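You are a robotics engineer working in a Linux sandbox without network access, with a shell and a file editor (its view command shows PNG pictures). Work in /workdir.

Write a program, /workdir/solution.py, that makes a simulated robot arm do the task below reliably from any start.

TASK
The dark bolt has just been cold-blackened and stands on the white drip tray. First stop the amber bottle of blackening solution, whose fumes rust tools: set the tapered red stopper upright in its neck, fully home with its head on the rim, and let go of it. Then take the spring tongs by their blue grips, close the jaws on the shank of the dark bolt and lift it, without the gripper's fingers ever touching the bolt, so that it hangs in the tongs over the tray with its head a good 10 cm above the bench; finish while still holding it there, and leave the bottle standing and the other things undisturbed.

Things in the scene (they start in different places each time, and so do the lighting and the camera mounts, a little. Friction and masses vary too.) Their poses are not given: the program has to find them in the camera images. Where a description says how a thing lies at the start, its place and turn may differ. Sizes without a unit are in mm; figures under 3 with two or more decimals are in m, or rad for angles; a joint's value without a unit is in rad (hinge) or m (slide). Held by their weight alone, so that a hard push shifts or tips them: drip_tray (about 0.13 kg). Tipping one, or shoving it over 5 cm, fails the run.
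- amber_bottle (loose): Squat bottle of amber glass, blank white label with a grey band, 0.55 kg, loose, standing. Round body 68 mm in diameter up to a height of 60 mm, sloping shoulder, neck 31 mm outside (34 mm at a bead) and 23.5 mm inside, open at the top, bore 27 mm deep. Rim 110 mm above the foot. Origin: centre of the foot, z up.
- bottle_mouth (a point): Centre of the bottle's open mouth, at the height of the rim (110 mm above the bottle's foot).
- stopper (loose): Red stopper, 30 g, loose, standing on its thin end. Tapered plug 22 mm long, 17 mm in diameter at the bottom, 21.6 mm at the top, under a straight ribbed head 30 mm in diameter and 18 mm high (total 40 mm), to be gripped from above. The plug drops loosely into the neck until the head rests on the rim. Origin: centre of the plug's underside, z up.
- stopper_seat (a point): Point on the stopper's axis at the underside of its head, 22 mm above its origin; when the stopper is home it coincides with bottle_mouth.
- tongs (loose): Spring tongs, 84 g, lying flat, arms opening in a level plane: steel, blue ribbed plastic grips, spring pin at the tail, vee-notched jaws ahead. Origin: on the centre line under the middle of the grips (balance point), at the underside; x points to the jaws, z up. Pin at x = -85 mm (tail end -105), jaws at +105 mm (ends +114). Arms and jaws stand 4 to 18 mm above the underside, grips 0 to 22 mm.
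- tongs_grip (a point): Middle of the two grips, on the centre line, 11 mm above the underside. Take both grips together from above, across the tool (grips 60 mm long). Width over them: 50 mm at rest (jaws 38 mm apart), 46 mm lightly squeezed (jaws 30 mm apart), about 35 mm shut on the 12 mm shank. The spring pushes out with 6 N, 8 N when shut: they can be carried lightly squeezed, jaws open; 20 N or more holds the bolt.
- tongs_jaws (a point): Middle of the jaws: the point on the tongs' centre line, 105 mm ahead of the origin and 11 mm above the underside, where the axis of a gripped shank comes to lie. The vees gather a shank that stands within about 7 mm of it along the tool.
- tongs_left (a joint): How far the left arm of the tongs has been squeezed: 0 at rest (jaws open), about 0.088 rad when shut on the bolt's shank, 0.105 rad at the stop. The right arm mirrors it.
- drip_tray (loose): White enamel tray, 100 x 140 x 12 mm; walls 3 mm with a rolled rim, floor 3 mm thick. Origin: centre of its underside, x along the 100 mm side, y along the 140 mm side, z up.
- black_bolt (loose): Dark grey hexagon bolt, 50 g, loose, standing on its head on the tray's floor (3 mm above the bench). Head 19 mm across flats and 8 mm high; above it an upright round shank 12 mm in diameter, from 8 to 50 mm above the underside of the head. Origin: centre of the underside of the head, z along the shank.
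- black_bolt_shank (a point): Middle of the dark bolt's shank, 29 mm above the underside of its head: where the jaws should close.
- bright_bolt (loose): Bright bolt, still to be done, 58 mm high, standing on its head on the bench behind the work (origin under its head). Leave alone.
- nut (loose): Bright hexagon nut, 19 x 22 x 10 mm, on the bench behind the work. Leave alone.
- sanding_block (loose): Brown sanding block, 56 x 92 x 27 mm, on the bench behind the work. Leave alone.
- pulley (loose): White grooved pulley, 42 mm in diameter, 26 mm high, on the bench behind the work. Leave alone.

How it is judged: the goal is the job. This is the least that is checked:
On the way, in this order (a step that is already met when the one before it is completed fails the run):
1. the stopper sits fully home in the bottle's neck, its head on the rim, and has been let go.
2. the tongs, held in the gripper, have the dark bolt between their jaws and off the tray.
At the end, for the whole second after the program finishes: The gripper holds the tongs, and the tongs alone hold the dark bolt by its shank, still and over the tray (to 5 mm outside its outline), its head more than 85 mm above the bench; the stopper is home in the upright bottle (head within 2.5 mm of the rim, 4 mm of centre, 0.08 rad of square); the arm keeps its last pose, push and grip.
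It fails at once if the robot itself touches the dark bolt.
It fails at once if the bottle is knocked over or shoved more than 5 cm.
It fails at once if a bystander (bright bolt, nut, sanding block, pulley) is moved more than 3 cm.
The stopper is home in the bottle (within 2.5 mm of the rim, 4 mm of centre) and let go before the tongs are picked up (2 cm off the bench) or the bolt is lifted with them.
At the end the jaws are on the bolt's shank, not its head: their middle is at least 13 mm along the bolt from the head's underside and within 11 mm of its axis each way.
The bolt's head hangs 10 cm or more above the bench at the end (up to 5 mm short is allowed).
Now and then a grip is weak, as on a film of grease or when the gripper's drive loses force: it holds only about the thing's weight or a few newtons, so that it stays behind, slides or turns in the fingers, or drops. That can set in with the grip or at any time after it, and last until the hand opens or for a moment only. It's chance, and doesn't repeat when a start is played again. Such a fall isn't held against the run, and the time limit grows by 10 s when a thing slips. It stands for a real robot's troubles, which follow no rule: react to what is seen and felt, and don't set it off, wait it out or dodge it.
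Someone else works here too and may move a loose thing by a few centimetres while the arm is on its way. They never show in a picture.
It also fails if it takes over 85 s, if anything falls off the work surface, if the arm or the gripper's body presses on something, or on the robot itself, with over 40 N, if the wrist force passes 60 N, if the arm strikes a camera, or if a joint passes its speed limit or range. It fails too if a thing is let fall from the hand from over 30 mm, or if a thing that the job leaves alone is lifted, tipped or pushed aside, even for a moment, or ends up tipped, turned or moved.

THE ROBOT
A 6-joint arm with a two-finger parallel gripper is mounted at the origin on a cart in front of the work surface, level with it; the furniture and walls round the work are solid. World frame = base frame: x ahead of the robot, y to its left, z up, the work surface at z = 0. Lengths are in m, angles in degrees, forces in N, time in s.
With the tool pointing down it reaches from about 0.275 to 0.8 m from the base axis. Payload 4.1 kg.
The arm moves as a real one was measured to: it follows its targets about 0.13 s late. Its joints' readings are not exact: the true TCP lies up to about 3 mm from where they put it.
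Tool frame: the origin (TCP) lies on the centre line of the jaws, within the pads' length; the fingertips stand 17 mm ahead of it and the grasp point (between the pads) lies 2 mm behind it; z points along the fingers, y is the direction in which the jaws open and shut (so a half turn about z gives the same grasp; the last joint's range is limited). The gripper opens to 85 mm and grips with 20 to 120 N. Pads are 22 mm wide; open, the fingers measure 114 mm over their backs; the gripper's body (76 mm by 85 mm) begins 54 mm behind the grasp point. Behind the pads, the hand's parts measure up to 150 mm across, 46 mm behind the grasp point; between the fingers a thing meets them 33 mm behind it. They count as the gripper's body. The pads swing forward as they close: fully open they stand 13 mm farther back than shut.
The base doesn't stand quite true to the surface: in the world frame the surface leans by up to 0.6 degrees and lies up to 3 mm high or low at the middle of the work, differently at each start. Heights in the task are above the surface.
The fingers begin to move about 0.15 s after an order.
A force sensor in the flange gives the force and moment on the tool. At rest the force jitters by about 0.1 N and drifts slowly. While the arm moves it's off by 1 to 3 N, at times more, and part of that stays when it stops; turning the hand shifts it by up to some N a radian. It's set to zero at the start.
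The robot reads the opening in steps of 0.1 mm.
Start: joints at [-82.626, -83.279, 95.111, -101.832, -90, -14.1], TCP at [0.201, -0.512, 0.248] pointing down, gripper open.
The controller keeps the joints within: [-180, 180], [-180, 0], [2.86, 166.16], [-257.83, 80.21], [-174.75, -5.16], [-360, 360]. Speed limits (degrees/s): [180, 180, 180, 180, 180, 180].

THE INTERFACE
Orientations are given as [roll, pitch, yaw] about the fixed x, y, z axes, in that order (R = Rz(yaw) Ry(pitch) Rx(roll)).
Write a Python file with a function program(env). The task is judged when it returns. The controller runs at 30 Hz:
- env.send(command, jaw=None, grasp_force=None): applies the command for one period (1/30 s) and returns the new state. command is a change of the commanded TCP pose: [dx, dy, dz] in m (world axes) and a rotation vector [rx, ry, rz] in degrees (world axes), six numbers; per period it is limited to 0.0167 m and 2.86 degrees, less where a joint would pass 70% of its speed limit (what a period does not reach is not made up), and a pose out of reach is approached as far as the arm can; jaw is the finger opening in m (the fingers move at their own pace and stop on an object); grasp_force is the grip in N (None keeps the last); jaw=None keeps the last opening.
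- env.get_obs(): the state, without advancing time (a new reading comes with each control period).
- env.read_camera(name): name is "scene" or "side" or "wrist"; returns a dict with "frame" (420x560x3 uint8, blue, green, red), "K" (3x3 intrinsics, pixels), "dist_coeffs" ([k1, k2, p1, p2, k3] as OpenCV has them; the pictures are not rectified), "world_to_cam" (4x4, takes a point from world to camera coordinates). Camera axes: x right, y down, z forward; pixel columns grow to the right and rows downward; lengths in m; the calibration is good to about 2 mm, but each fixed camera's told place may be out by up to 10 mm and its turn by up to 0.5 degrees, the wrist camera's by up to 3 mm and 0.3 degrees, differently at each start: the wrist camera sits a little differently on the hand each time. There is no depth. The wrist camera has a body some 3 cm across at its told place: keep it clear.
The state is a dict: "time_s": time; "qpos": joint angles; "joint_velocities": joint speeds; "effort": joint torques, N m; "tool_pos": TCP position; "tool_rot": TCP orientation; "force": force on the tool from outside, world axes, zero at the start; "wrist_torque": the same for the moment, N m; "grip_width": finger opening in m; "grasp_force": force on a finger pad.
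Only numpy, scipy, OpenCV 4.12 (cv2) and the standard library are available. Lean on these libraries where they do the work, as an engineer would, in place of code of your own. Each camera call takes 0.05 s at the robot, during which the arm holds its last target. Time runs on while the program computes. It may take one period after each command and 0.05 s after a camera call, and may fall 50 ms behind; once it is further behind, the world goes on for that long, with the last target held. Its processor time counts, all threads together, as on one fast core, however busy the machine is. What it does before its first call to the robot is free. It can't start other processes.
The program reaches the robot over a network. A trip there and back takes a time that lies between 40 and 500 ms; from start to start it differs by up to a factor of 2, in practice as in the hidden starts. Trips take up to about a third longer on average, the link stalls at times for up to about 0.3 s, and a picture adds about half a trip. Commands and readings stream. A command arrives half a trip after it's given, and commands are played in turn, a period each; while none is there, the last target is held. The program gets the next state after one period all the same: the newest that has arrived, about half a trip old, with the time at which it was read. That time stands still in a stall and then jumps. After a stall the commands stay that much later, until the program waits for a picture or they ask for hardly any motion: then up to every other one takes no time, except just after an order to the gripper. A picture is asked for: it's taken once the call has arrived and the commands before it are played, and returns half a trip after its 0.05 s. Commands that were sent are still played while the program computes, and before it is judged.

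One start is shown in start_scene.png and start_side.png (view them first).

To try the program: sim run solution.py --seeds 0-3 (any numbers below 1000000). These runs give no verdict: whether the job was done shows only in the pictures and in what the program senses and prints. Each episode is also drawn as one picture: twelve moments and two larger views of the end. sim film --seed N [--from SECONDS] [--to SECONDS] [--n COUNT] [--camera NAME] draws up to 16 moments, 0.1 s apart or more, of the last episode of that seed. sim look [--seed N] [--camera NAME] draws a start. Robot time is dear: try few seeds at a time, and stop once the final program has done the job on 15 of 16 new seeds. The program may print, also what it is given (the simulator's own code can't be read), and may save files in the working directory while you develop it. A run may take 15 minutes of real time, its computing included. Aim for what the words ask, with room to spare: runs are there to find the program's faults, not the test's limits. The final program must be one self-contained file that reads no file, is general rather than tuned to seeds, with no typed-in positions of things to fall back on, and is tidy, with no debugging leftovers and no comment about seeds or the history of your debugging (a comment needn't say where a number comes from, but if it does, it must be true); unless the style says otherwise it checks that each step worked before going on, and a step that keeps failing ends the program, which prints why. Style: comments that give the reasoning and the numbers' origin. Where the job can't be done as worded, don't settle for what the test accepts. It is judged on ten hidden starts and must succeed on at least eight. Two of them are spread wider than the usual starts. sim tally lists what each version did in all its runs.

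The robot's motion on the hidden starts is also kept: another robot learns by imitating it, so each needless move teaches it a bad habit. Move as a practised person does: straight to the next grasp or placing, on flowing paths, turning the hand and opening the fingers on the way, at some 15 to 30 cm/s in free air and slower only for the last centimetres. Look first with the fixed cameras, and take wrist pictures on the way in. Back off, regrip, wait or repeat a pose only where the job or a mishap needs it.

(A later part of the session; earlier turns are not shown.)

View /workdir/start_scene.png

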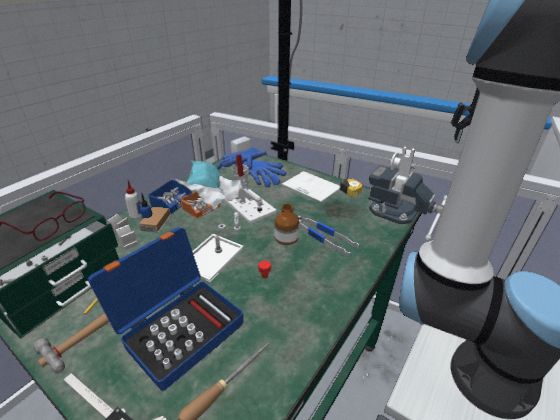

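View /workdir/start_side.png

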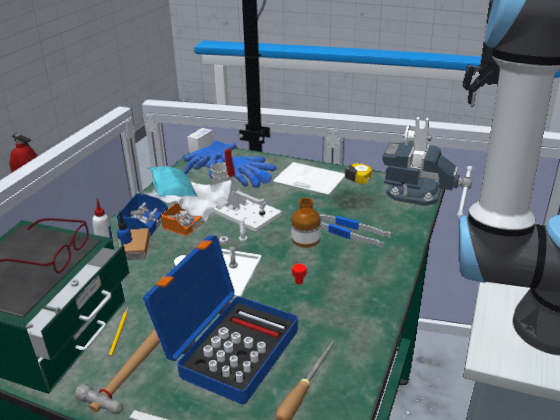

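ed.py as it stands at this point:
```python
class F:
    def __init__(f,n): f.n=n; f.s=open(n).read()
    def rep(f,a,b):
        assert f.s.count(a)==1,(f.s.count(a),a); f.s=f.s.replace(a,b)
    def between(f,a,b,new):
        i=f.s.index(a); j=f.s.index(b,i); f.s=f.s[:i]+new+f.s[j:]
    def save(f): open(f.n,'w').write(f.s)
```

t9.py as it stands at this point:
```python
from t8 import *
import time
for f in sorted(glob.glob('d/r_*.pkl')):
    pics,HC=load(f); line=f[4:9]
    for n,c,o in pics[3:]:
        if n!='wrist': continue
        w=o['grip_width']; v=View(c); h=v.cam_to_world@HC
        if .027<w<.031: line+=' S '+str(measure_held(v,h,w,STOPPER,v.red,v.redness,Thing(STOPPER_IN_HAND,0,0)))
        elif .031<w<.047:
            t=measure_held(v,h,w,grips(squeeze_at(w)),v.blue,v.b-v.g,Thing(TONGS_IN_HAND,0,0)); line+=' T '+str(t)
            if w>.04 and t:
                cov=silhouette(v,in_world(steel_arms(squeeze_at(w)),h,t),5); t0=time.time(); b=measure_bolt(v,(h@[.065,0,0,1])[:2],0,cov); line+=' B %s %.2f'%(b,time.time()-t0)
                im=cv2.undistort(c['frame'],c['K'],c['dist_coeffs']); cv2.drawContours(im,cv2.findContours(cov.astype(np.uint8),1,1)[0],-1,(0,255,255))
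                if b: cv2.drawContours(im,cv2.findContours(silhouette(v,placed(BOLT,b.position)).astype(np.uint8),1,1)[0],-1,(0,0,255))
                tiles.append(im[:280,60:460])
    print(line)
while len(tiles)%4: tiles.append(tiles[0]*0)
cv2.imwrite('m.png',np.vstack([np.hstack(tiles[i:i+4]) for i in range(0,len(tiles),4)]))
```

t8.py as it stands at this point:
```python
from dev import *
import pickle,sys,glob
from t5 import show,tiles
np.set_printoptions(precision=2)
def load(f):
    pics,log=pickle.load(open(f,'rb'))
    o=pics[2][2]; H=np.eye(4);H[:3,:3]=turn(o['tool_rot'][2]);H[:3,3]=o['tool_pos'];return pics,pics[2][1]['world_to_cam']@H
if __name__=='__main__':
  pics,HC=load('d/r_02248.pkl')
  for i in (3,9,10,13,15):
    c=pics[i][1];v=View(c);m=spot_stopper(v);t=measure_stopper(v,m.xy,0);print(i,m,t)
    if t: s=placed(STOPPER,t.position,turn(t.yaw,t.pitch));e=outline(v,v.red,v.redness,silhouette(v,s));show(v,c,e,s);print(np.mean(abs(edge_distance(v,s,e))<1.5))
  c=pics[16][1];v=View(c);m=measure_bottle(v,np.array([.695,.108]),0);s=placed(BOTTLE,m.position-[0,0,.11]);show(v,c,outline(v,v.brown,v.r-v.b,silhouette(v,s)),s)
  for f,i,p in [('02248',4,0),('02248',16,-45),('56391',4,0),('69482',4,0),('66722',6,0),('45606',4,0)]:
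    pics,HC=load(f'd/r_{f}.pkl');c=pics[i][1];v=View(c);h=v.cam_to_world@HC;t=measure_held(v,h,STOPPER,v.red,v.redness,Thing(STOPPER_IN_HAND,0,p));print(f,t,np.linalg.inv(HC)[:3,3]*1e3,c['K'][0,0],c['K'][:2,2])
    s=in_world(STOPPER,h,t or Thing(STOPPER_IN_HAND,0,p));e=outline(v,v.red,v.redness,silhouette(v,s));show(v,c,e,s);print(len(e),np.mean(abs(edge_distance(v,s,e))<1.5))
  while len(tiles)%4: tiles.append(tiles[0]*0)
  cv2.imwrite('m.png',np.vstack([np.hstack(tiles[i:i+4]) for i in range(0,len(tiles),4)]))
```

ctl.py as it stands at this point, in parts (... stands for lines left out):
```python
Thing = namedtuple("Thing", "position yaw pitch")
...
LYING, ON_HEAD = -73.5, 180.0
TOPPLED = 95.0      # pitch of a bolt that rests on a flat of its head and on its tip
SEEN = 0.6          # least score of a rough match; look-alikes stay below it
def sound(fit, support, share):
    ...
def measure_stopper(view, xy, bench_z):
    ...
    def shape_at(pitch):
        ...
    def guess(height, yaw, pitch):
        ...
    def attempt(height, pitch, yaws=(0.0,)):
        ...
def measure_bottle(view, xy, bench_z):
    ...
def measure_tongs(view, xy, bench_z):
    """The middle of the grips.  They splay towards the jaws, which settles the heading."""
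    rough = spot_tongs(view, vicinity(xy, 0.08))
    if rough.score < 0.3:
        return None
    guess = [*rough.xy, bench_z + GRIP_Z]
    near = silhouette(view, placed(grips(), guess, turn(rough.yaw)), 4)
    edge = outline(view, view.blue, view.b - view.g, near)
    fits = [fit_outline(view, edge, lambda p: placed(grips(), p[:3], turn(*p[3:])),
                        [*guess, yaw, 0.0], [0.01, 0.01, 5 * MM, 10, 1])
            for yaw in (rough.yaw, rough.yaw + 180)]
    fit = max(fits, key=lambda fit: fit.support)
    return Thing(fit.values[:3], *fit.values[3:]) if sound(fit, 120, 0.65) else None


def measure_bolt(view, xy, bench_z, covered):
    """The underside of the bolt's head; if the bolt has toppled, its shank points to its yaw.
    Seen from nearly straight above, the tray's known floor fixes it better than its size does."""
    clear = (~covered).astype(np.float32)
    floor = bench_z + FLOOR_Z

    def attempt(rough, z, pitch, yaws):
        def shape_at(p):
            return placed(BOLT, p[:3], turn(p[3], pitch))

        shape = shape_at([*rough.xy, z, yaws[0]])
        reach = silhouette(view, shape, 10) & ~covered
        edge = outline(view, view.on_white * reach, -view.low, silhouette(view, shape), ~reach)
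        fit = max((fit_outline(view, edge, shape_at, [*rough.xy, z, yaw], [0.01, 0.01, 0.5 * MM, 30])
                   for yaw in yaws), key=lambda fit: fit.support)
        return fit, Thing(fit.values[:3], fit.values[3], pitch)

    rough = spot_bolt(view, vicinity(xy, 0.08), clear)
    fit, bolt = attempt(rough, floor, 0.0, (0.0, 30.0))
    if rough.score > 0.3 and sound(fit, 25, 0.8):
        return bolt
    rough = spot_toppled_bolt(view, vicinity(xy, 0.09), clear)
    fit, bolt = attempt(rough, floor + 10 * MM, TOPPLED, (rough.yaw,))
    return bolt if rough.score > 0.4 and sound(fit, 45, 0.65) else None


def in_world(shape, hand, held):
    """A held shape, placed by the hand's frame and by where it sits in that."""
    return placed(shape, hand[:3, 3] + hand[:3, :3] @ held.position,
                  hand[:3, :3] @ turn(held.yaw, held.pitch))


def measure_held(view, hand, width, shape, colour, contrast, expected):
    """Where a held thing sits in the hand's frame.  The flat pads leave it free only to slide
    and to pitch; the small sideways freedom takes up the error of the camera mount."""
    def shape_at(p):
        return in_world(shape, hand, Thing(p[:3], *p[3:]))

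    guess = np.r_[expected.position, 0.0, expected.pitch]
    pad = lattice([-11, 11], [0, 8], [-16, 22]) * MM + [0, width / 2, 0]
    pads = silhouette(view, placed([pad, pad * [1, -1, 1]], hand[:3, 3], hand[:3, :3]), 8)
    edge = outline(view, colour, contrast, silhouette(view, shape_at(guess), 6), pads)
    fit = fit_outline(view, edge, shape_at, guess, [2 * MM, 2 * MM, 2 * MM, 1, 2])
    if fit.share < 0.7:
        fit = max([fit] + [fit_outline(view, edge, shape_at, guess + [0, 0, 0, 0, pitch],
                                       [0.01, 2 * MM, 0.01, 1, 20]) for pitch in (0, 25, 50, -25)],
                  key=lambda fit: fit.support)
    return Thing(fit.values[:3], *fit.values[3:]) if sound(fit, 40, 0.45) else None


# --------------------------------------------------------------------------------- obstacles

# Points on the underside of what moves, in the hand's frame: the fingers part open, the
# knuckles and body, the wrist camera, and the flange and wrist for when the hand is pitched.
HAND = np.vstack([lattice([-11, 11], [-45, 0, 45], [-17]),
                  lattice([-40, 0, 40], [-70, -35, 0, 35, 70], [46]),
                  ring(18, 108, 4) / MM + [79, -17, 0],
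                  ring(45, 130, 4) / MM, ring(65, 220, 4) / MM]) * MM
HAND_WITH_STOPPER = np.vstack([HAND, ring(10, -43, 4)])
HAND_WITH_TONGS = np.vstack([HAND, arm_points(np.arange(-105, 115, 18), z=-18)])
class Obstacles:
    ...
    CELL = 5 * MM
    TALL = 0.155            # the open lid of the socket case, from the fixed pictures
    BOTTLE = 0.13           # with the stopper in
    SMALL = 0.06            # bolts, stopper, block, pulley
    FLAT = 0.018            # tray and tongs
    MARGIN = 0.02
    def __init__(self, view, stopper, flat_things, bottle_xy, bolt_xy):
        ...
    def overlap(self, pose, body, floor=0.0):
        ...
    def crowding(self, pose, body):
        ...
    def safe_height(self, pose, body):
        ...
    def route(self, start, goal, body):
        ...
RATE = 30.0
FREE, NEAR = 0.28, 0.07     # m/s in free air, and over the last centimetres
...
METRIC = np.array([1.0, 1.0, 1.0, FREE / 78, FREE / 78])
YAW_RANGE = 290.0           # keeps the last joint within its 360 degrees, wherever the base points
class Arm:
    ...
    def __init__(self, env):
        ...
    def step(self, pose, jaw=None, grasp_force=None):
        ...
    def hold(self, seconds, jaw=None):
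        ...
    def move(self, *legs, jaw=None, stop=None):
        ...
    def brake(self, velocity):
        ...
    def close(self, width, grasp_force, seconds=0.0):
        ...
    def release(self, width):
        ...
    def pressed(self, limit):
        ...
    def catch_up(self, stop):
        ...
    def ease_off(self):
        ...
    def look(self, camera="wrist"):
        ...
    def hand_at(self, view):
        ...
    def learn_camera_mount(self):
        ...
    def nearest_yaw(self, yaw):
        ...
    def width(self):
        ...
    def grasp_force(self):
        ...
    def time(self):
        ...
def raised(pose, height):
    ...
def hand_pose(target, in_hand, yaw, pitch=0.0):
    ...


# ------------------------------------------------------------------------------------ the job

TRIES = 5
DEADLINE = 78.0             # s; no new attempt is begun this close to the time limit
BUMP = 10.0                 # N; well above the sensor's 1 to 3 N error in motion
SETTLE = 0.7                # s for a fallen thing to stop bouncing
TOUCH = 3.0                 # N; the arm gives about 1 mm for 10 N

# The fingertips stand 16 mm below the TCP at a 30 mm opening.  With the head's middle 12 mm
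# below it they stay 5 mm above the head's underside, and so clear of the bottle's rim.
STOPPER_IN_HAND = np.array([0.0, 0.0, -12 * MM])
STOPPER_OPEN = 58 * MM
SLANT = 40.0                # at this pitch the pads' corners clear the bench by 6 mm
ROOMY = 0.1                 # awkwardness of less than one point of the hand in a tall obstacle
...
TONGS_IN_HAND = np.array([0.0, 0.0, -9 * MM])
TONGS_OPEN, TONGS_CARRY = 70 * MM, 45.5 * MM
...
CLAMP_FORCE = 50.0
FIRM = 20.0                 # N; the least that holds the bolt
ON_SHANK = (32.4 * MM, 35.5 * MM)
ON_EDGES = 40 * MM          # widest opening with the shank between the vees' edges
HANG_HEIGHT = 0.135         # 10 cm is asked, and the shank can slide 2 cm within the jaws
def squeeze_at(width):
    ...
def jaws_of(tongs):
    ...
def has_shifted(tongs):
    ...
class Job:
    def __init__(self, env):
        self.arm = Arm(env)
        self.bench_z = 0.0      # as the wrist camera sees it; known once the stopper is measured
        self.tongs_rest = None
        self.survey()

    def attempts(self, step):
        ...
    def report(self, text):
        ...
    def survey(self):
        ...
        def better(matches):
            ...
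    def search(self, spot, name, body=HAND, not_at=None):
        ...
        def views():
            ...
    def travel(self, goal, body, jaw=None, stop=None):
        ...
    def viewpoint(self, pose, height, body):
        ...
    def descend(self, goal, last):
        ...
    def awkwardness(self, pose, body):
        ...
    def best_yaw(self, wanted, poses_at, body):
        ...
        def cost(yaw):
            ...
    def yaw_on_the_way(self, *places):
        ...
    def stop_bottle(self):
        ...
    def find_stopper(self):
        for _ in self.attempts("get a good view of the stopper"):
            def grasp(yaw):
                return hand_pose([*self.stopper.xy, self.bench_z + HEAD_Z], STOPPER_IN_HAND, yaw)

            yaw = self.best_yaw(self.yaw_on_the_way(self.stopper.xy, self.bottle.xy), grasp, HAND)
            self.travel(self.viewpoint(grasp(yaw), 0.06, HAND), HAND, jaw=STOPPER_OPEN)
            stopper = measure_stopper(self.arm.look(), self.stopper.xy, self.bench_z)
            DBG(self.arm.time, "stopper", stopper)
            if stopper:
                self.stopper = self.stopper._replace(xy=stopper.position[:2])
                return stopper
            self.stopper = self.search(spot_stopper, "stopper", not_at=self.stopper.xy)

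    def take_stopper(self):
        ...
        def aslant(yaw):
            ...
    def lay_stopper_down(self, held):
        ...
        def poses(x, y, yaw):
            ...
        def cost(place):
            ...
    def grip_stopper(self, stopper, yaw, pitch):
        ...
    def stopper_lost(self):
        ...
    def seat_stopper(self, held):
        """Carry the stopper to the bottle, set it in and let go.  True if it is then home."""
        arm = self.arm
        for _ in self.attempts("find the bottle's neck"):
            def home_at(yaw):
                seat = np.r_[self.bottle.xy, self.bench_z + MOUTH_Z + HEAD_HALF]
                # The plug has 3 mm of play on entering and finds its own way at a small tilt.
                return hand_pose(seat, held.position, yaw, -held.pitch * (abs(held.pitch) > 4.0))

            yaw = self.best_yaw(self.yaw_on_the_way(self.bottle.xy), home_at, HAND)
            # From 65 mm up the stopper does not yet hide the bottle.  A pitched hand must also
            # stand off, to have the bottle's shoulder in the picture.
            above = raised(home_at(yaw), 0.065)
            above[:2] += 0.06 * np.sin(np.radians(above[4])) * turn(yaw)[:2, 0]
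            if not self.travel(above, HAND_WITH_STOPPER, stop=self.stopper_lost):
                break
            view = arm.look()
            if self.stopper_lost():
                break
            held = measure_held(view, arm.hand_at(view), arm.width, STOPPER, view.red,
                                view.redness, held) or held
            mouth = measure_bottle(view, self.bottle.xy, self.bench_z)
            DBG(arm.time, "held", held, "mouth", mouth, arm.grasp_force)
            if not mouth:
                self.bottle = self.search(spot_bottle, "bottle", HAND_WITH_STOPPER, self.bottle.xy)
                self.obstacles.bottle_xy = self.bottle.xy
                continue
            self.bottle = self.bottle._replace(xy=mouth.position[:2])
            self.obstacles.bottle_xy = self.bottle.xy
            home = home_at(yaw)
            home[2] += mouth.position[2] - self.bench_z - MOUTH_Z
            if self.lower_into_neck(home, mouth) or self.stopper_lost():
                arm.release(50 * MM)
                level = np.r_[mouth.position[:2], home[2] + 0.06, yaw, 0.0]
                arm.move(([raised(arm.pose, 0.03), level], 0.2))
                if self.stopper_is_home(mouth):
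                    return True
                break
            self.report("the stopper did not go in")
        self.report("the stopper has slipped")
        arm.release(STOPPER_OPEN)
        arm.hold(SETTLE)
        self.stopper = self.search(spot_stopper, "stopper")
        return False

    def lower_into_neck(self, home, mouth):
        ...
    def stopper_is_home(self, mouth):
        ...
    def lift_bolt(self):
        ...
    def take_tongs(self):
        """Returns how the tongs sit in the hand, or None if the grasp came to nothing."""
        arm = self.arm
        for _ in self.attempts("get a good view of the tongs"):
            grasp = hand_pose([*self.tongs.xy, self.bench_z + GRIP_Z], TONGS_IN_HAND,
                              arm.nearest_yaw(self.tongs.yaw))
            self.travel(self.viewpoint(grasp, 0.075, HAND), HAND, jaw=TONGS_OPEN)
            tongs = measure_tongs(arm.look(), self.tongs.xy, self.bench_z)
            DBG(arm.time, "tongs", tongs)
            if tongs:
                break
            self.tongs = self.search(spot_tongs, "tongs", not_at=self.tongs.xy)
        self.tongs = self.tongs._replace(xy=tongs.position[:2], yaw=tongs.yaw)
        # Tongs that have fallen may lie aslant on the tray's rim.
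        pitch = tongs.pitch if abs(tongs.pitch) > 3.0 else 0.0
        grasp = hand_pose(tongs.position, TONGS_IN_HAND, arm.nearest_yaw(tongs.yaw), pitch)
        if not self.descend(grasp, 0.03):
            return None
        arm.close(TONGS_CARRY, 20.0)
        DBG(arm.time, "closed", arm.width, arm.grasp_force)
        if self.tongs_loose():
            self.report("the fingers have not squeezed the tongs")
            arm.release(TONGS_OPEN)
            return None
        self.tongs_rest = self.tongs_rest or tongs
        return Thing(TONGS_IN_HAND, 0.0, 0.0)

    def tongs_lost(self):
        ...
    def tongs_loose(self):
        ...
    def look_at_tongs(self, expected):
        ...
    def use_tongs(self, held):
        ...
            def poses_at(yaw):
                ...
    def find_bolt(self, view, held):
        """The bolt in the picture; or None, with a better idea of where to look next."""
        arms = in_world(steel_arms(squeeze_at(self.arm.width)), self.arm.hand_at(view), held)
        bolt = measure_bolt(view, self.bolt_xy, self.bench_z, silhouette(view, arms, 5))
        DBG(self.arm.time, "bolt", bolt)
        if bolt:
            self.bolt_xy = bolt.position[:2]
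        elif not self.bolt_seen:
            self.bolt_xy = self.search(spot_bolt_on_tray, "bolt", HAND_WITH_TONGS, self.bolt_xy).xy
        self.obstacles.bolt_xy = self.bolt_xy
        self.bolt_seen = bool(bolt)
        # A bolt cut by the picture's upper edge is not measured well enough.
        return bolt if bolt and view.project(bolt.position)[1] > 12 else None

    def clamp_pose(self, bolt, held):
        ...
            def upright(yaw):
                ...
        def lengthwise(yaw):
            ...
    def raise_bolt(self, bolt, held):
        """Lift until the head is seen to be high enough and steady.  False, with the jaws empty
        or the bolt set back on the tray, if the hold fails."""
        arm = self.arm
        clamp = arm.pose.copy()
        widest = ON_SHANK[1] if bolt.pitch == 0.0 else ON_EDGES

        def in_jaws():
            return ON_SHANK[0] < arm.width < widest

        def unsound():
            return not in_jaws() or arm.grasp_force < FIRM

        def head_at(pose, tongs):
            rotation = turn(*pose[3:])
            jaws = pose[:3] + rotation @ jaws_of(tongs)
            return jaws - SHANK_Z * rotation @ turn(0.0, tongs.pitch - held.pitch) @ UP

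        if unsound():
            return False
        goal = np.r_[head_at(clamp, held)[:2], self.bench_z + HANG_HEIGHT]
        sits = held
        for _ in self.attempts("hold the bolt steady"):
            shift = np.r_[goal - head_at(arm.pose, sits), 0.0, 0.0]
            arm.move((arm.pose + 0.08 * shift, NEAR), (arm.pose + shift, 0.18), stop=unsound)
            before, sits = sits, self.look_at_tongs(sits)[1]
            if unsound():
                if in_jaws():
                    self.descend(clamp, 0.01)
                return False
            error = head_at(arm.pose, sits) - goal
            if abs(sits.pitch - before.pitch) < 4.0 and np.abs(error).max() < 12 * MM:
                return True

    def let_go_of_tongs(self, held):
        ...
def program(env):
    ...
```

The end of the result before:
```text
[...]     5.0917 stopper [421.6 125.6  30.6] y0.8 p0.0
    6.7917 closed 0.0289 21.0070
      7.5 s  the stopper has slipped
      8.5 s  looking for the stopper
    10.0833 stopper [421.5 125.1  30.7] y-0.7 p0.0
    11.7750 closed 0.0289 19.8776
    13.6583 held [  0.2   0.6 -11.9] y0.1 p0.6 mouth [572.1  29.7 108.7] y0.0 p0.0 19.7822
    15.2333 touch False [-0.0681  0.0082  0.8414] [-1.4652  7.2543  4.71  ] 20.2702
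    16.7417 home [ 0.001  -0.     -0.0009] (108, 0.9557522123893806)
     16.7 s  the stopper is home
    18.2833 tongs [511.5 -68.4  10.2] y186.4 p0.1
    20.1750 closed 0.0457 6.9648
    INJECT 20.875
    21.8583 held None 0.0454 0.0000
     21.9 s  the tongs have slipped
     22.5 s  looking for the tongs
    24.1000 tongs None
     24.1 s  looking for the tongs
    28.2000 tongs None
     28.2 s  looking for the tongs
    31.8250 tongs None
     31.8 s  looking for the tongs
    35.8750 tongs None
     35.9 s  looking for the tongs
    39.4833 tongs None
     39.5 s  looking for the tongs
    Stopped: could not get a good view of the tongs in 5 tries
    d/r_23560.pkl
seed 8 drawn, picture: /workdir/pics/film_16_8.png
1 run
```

```bash
cd /workdir; cat > sh2.py <<'E'
import sys,pickle,cv2,numpy as np
ims=[]
for a in sys.argv[1:]:
    f,idx=a.split(':'); pics,log=pickle.load(open(f'd/r_{f}.pkl','rb'))
    for i in map(int,idx.split(',')):
        n,c,o=pics[i]; im=c['frame'].copy(); cv2.putText(im,'%s %d %.1f'%(f,i,o['time_s']),(5,25),0,.7,(0,255,255),2); ims.append(im)
while len(ims)%3: ims.append(ims[0]*0)
cv2.imwrite('m.png',np.vstack([np.hstack(ims[i:i+3]) for i in range(0,len(ims),3)]))
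E
python3 sh2.py 66363:8,9,11 83432:9,10,11 23560:9,10,11,12,13,14
```

View /workdir/m.png

View /workdir/pics/film_15_7.png

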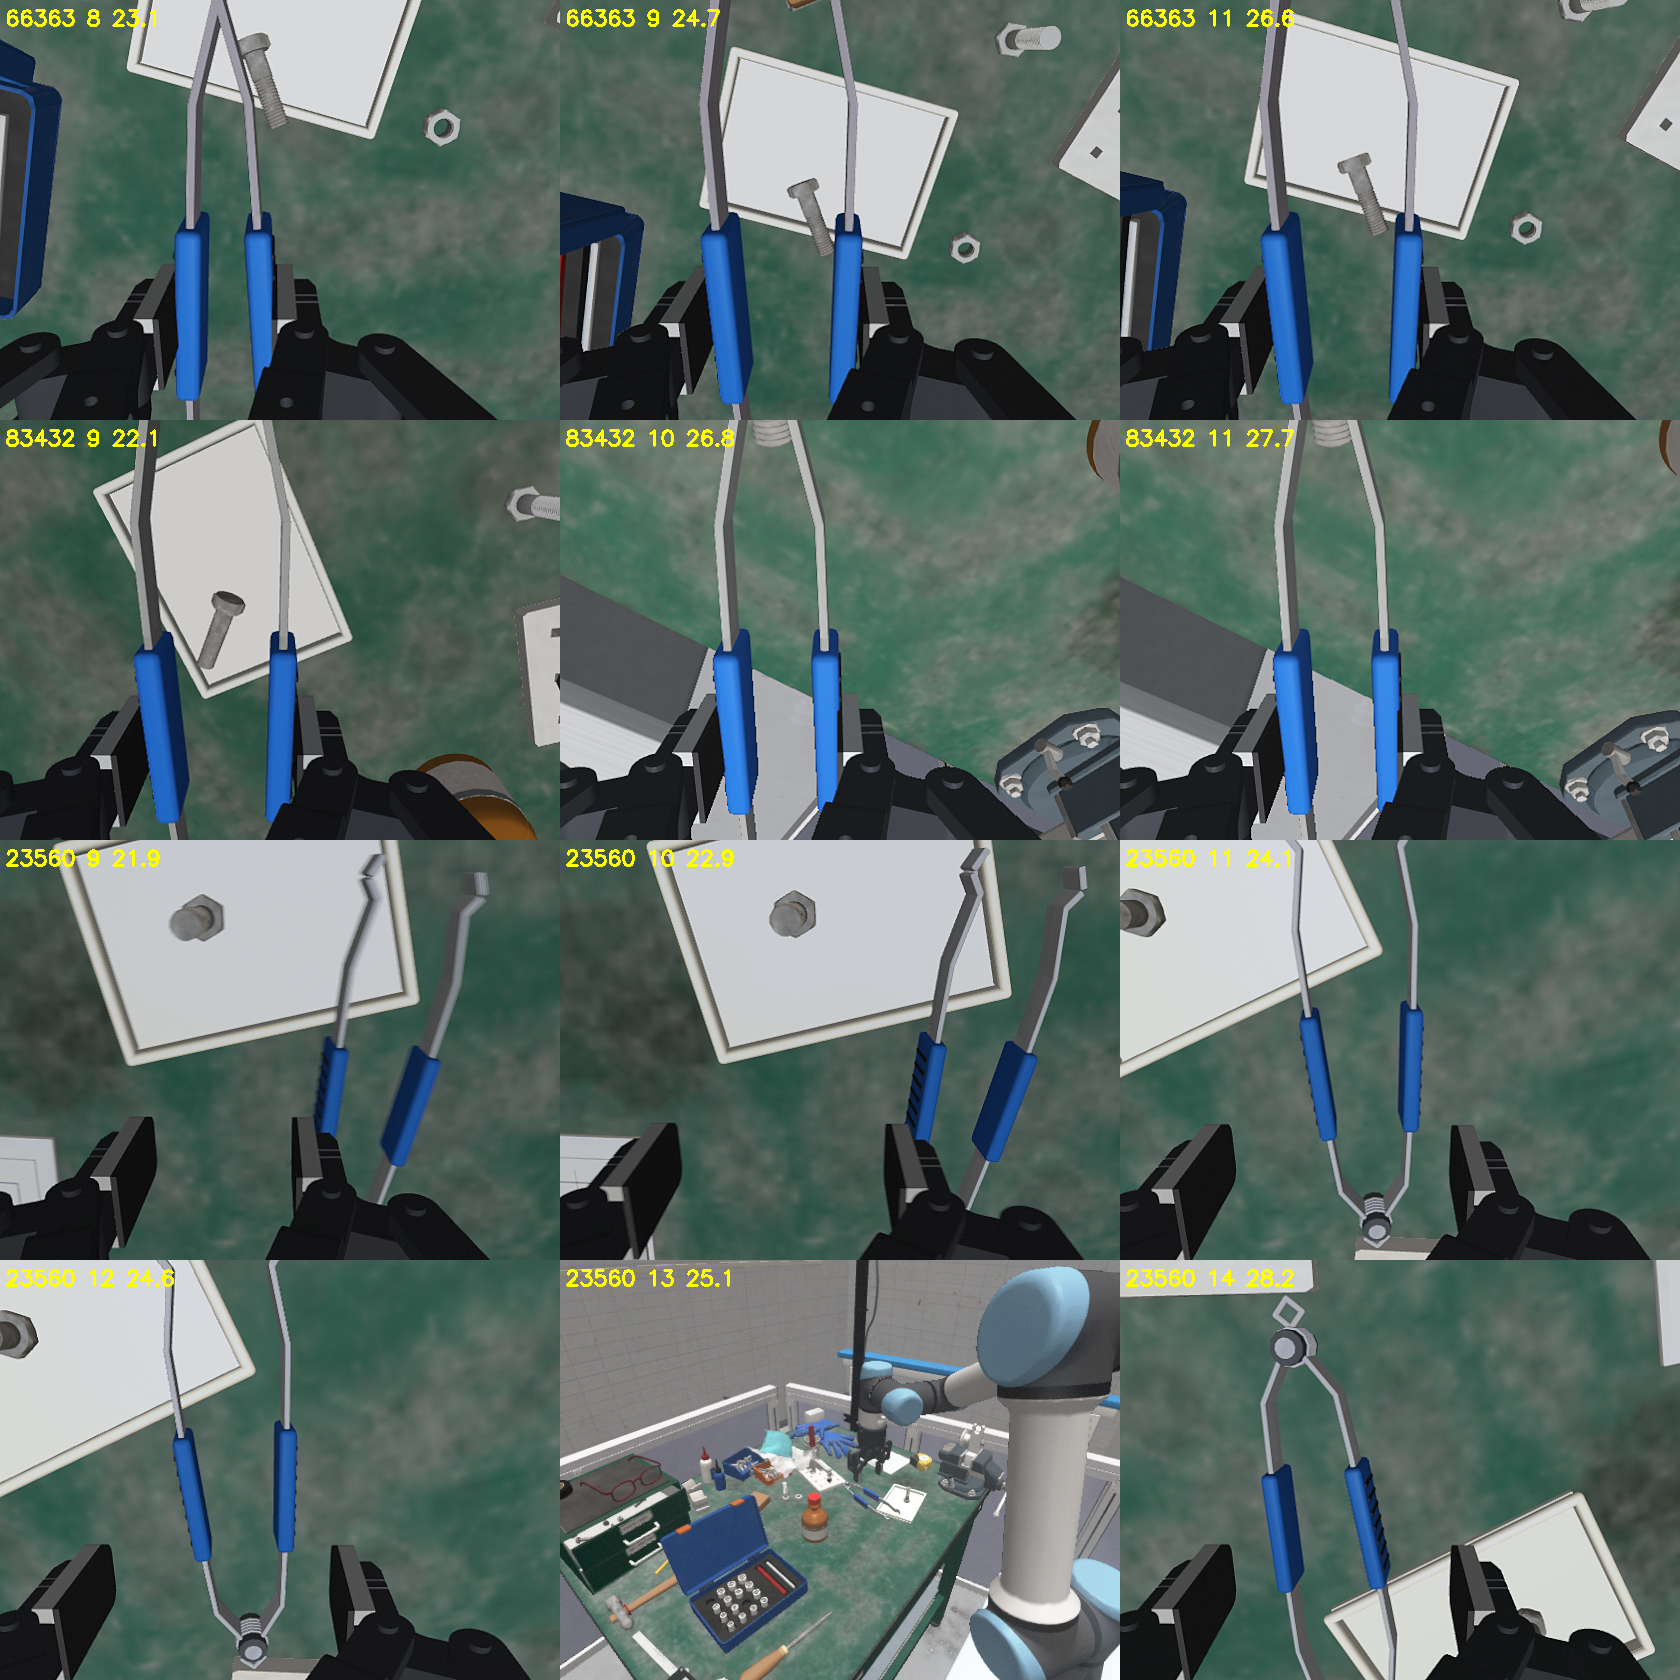

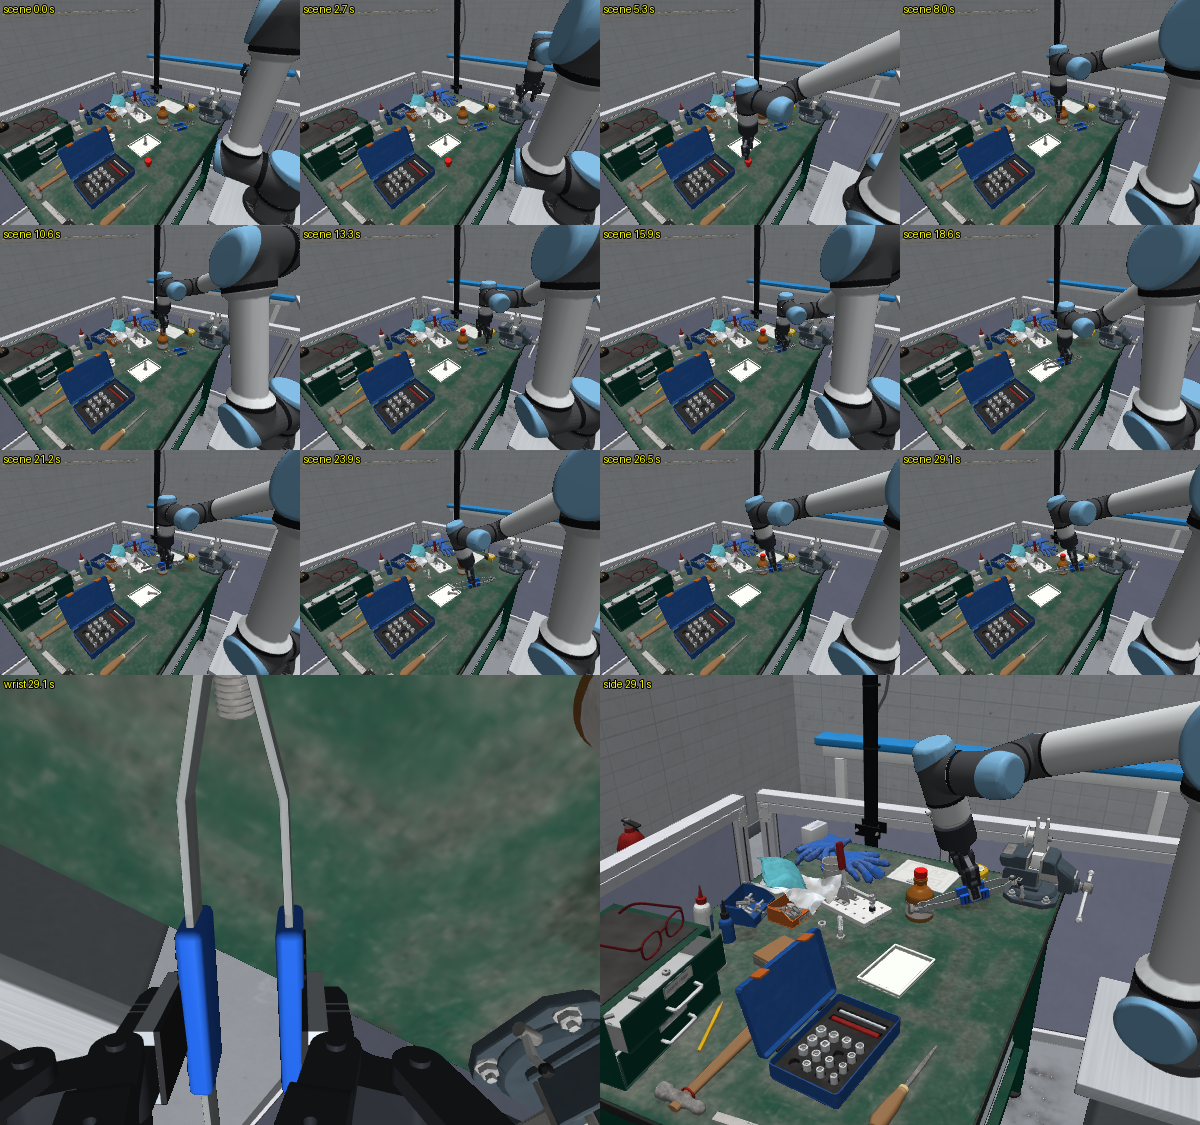

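```bash
cd /workdir; python3 - <<'E'
from ed import F
f=F('ctl.py')
f.between("    fits = [fit_outline(view, edge, lambda p: placed(grips()","def measure_bolt",'''
    def shape_at(p):
        return placed(grips(), p[:3], Rotation.from_euler("ZYX", p[3:], degrees=True).as_matrix())

    # First as lying flat, then as propped on something after a fall.
    for spread in ([0.01, 0.01, 5 * MM, 10, 1, 0.5], [0.01, 0.01, 10 * MM, 10, 6, 15]):
        fit = max((fit_outline(view, edge, shape_at, [*guess, yaw, 0.0, 0.0], spread)
                   for yaw in (rough.yaw, rough.yaw + 180)), key=lambda fit: fit.support)
        if fit.share > 0.85:
            break
    return Thing(fit.values[:3], *fit.values[3:5]) if sound(fit, 120, 0.65) else None


''')
f.between("    def attempt(rough, z, pitch, yaws):","def in_world",'''    def shape_at(p):
        return placed(BOLT, p[:3], turn(*p[3:]))

    def attempt(guesses, give):
        shape = shape_at(guesses[0])
        reach = silhouette(view, shape, 10) & ~covered
        edge = outline(view, view.on_white * reach, -view.low, silhouette(view, shape), ~reach)
        fit = max((fit_outline(view, edge, shape_at, guess, [0.01, 0.01, 0.5 * MM, 30, give])
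                   for guess in guesses), key=lambda fit: fit.support)
        return fit, Thing(fit.values[:3], *fit.values[3:])

    rough = spot_bolt(view, vicinity(xy, 0.08), clear)
    fit, bolt = attempt([[*rough.xy, floor, yaw, 0.0] for yaw in (0.0, 30.0)], 0.01)
    if rough.score > 0.3 and sound(fit, 25, 0.8):
        return bolt._replace(pitch=0.0)
    # Its tip may have come to rest on the tray's rim, where the outline is lost.
    rough = spot_toppled_bolt(view, vicinity(xy, 0.09), clear)
    fit, bolt = attempt([[*rough.xy, floor + 10 * MM, rough.yaw, TOPPLED]], 2.0)
    return bolt if rough.score > 0.4 and sound(fit, 35, 0.5) else None


''')
f.rep("        arm.hold(SETTLE)\n","")
f.rep("SETTLE = 0.7                # s for a fallen thing to stop bouncing\n","")
f.rep('''            if stopper:
                self.stopper = self.stopper._replace(xy=stopper.position[:2])
                return stopper
            self.stopper = self.search(spot_stopper, "stopper", not_at=self.stopper.xy)
''','''            if not stopper:
                self.stopper = self.search(spot_stopper, "stopper", not_at=self.stopper.xy)
                continue
            rolled = np.linalg.norm(stopper.position[:2] - self.stopper.xy)
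            self.stopper = self.stopper._replace(xy=stopper.position[:2])
            # On its side it may still be rolling, so two pictures must agree.
            if stopper.pitch != LYING or rolled < 3 * MM:
                return stopper
''')
f.rep('''        if not self.descend(grasp, 0.03):
            return None
        arm.close(TONGS_CARRY''','''        grasp[2] = max(grasp[2], self.bench_z + GRIP_Z - TONGS_IN_HAND[2] - 4 * MM)
        # Next to the tray a fingertip may land on its rim, with the pads still beside the grips.
        if not self.descend(grasp, 0.03):
            if arm.pose[2] > grasp[2] + 10 * MM:
                return None
            arm.move((raised(arm.pose, 4 * MM), NEAR))
        arm.close(TONGS_CARRY''')
f.rep("        self.tongs_rest = None\n","        self.tongs_rest = self.bolt_rest = None     # where they first lay and stood\n")
f.rep("            self.bolt_xy = bolt.position[:2]\n","            self.bolt_xy = bolt.position[:2]\n            self.bolt_rest = bolt if bolt.pitch == 0.0 else self.bolt_rest or bolt\n")
f.rep("goal = np.r_[head_at(clamp, held)[:2], self.bench_z + HANG_HEIGHT]","goal = np.r_[self.bolt_rest.position[:2], self.bench_z + HANG_HEIGHT]")
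f.rep("arm.move((arm.pose + 0.08 * shift, NEAR), (arm.pose + shift, 0.18), stop=unsound)","arm.move((raised(arm.pose, 0.1 * shift[2]), NEAR), (arm.pose + shift, 0.18), stop=unsound)")
f.rep("# where they first lay and stood","# where they lay and stood before any mishap")
f.save()
E
cat vis.py ctl.py wrap.py > dev.py; python3 t9.py | grep -o 'B [^T]*' | tail -22;  cat > t11.py <<'E'
from t8 import *
tiles.clear()
pics,HC=load('d/r_23560.pkl')
for i in (10,11,12,14,17):
    n,c,o=pics[i]
    if n=='wrist':
        v=View(c);m=spot_tongs(v);print(m,measure_tongs(v,m.xy,0))
for f,t,p in(('18775',4.3,[579,25]),('13630',3.4,[506,120]),('56391',3.9,[361,242]),('69482',3.9,[568,109]),('66722',4.3,[400,152]),('23560',4.3,[421,125])):
    pics,log=pickle.load(open(f'd/r_{f}.pkl','rb')); o=min((o for c,j,o in log),key=lambda o:abs(o['time_s']-t)); d=o['tool_pos']*1e3-[*p,20]; print(f,o['time_s'],d,np.linalg.norm(d))
E
python3 t11.py
```

```text
B [ 555.7 -250.1    2.7] y19.8 p0.0 0.04 
B [673.6  50.    2.9] y28.2 p0.0 0.06 
B [691.7  37.    2.9] y9.7 p0.0 0.05 
B [516.4 -31.6   3. ] y10.1 p0.0 0.04 
B [575.5  58.8   2.9] y-26.2 p0.0 0.05 
B [665.3  53.7   2.2] y5.2 p0.0 0.05 S None 
B [647.   50.7  12.8] y206.9 p92.6 0.10 
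B [647.2  50.5  12.9] y206.5 p92.0 0.12 
B [646.8  50.9  12.8] y208.0 p91.5 0.11 
B [603.5  27.6  12.9] y29.7 p98.6 0.11 
B [646.8  50.7  12.8] y206.8 p93.0 0.11 
B None 0.11 
B [646.8  51.2  12.7] y208.4 p93.2 0.11 
B [603.8  27.5  13. ] y30.3 p99.0 0.11
B None 0.11 
B None 0.10 
B [680.8 101.7   3. ] y20.0 p0.0 0.04 
B [697.9  29.1   3. ] y-14.3 p0.0 0.04 
B [542.    5.3   2.8] y-11.4 p0.0 0.05 S None 
B [532.2  -4.2  12.7] y215.9 p94.7 0.11 
B [ 591.1 -163.7    2.7] y14.6 p0.0 0.06 
B [ 447.9 -235.4    2.5] y28.2 p0.0 0.05 
0.68[ 549. -171.] y165 [ 550.4 -170.8   13.9] y169.1 p-4.8
0.74[ 552. -171.] y168 [ 549.9 -171.3   13.2] y167.9 p-1.8
0.77[ 552. -171.] y168 [ 549.9 -171.5   13.1] y167.9 p-1.9
0.74[ 549. -168.] y168 [ 547.8 -169.3   11.9] y167.4 p0.0
0.77[ 552. -171.] y168 [ 549.9 -171.5   13.2] y167.9 p-1.8
18775 4.2833 [-89.43 -71.35 155.14] 192.75786872190034
13630 3.4083 [-106.55 -250.08  142.15] 306.7535581329527
56391 3.8833 [ -11.93 -238.57  130.32] 272.10851584421715
69482 3.9 [-113.64 -156.95  116.71] 226.20952284261034
66722 4.3083 [ -56.43 -259.95  138.26] 299.7870070340151
23560 4.3167 [ -46.48 -146.08  112.53] 190.16420186605194
```

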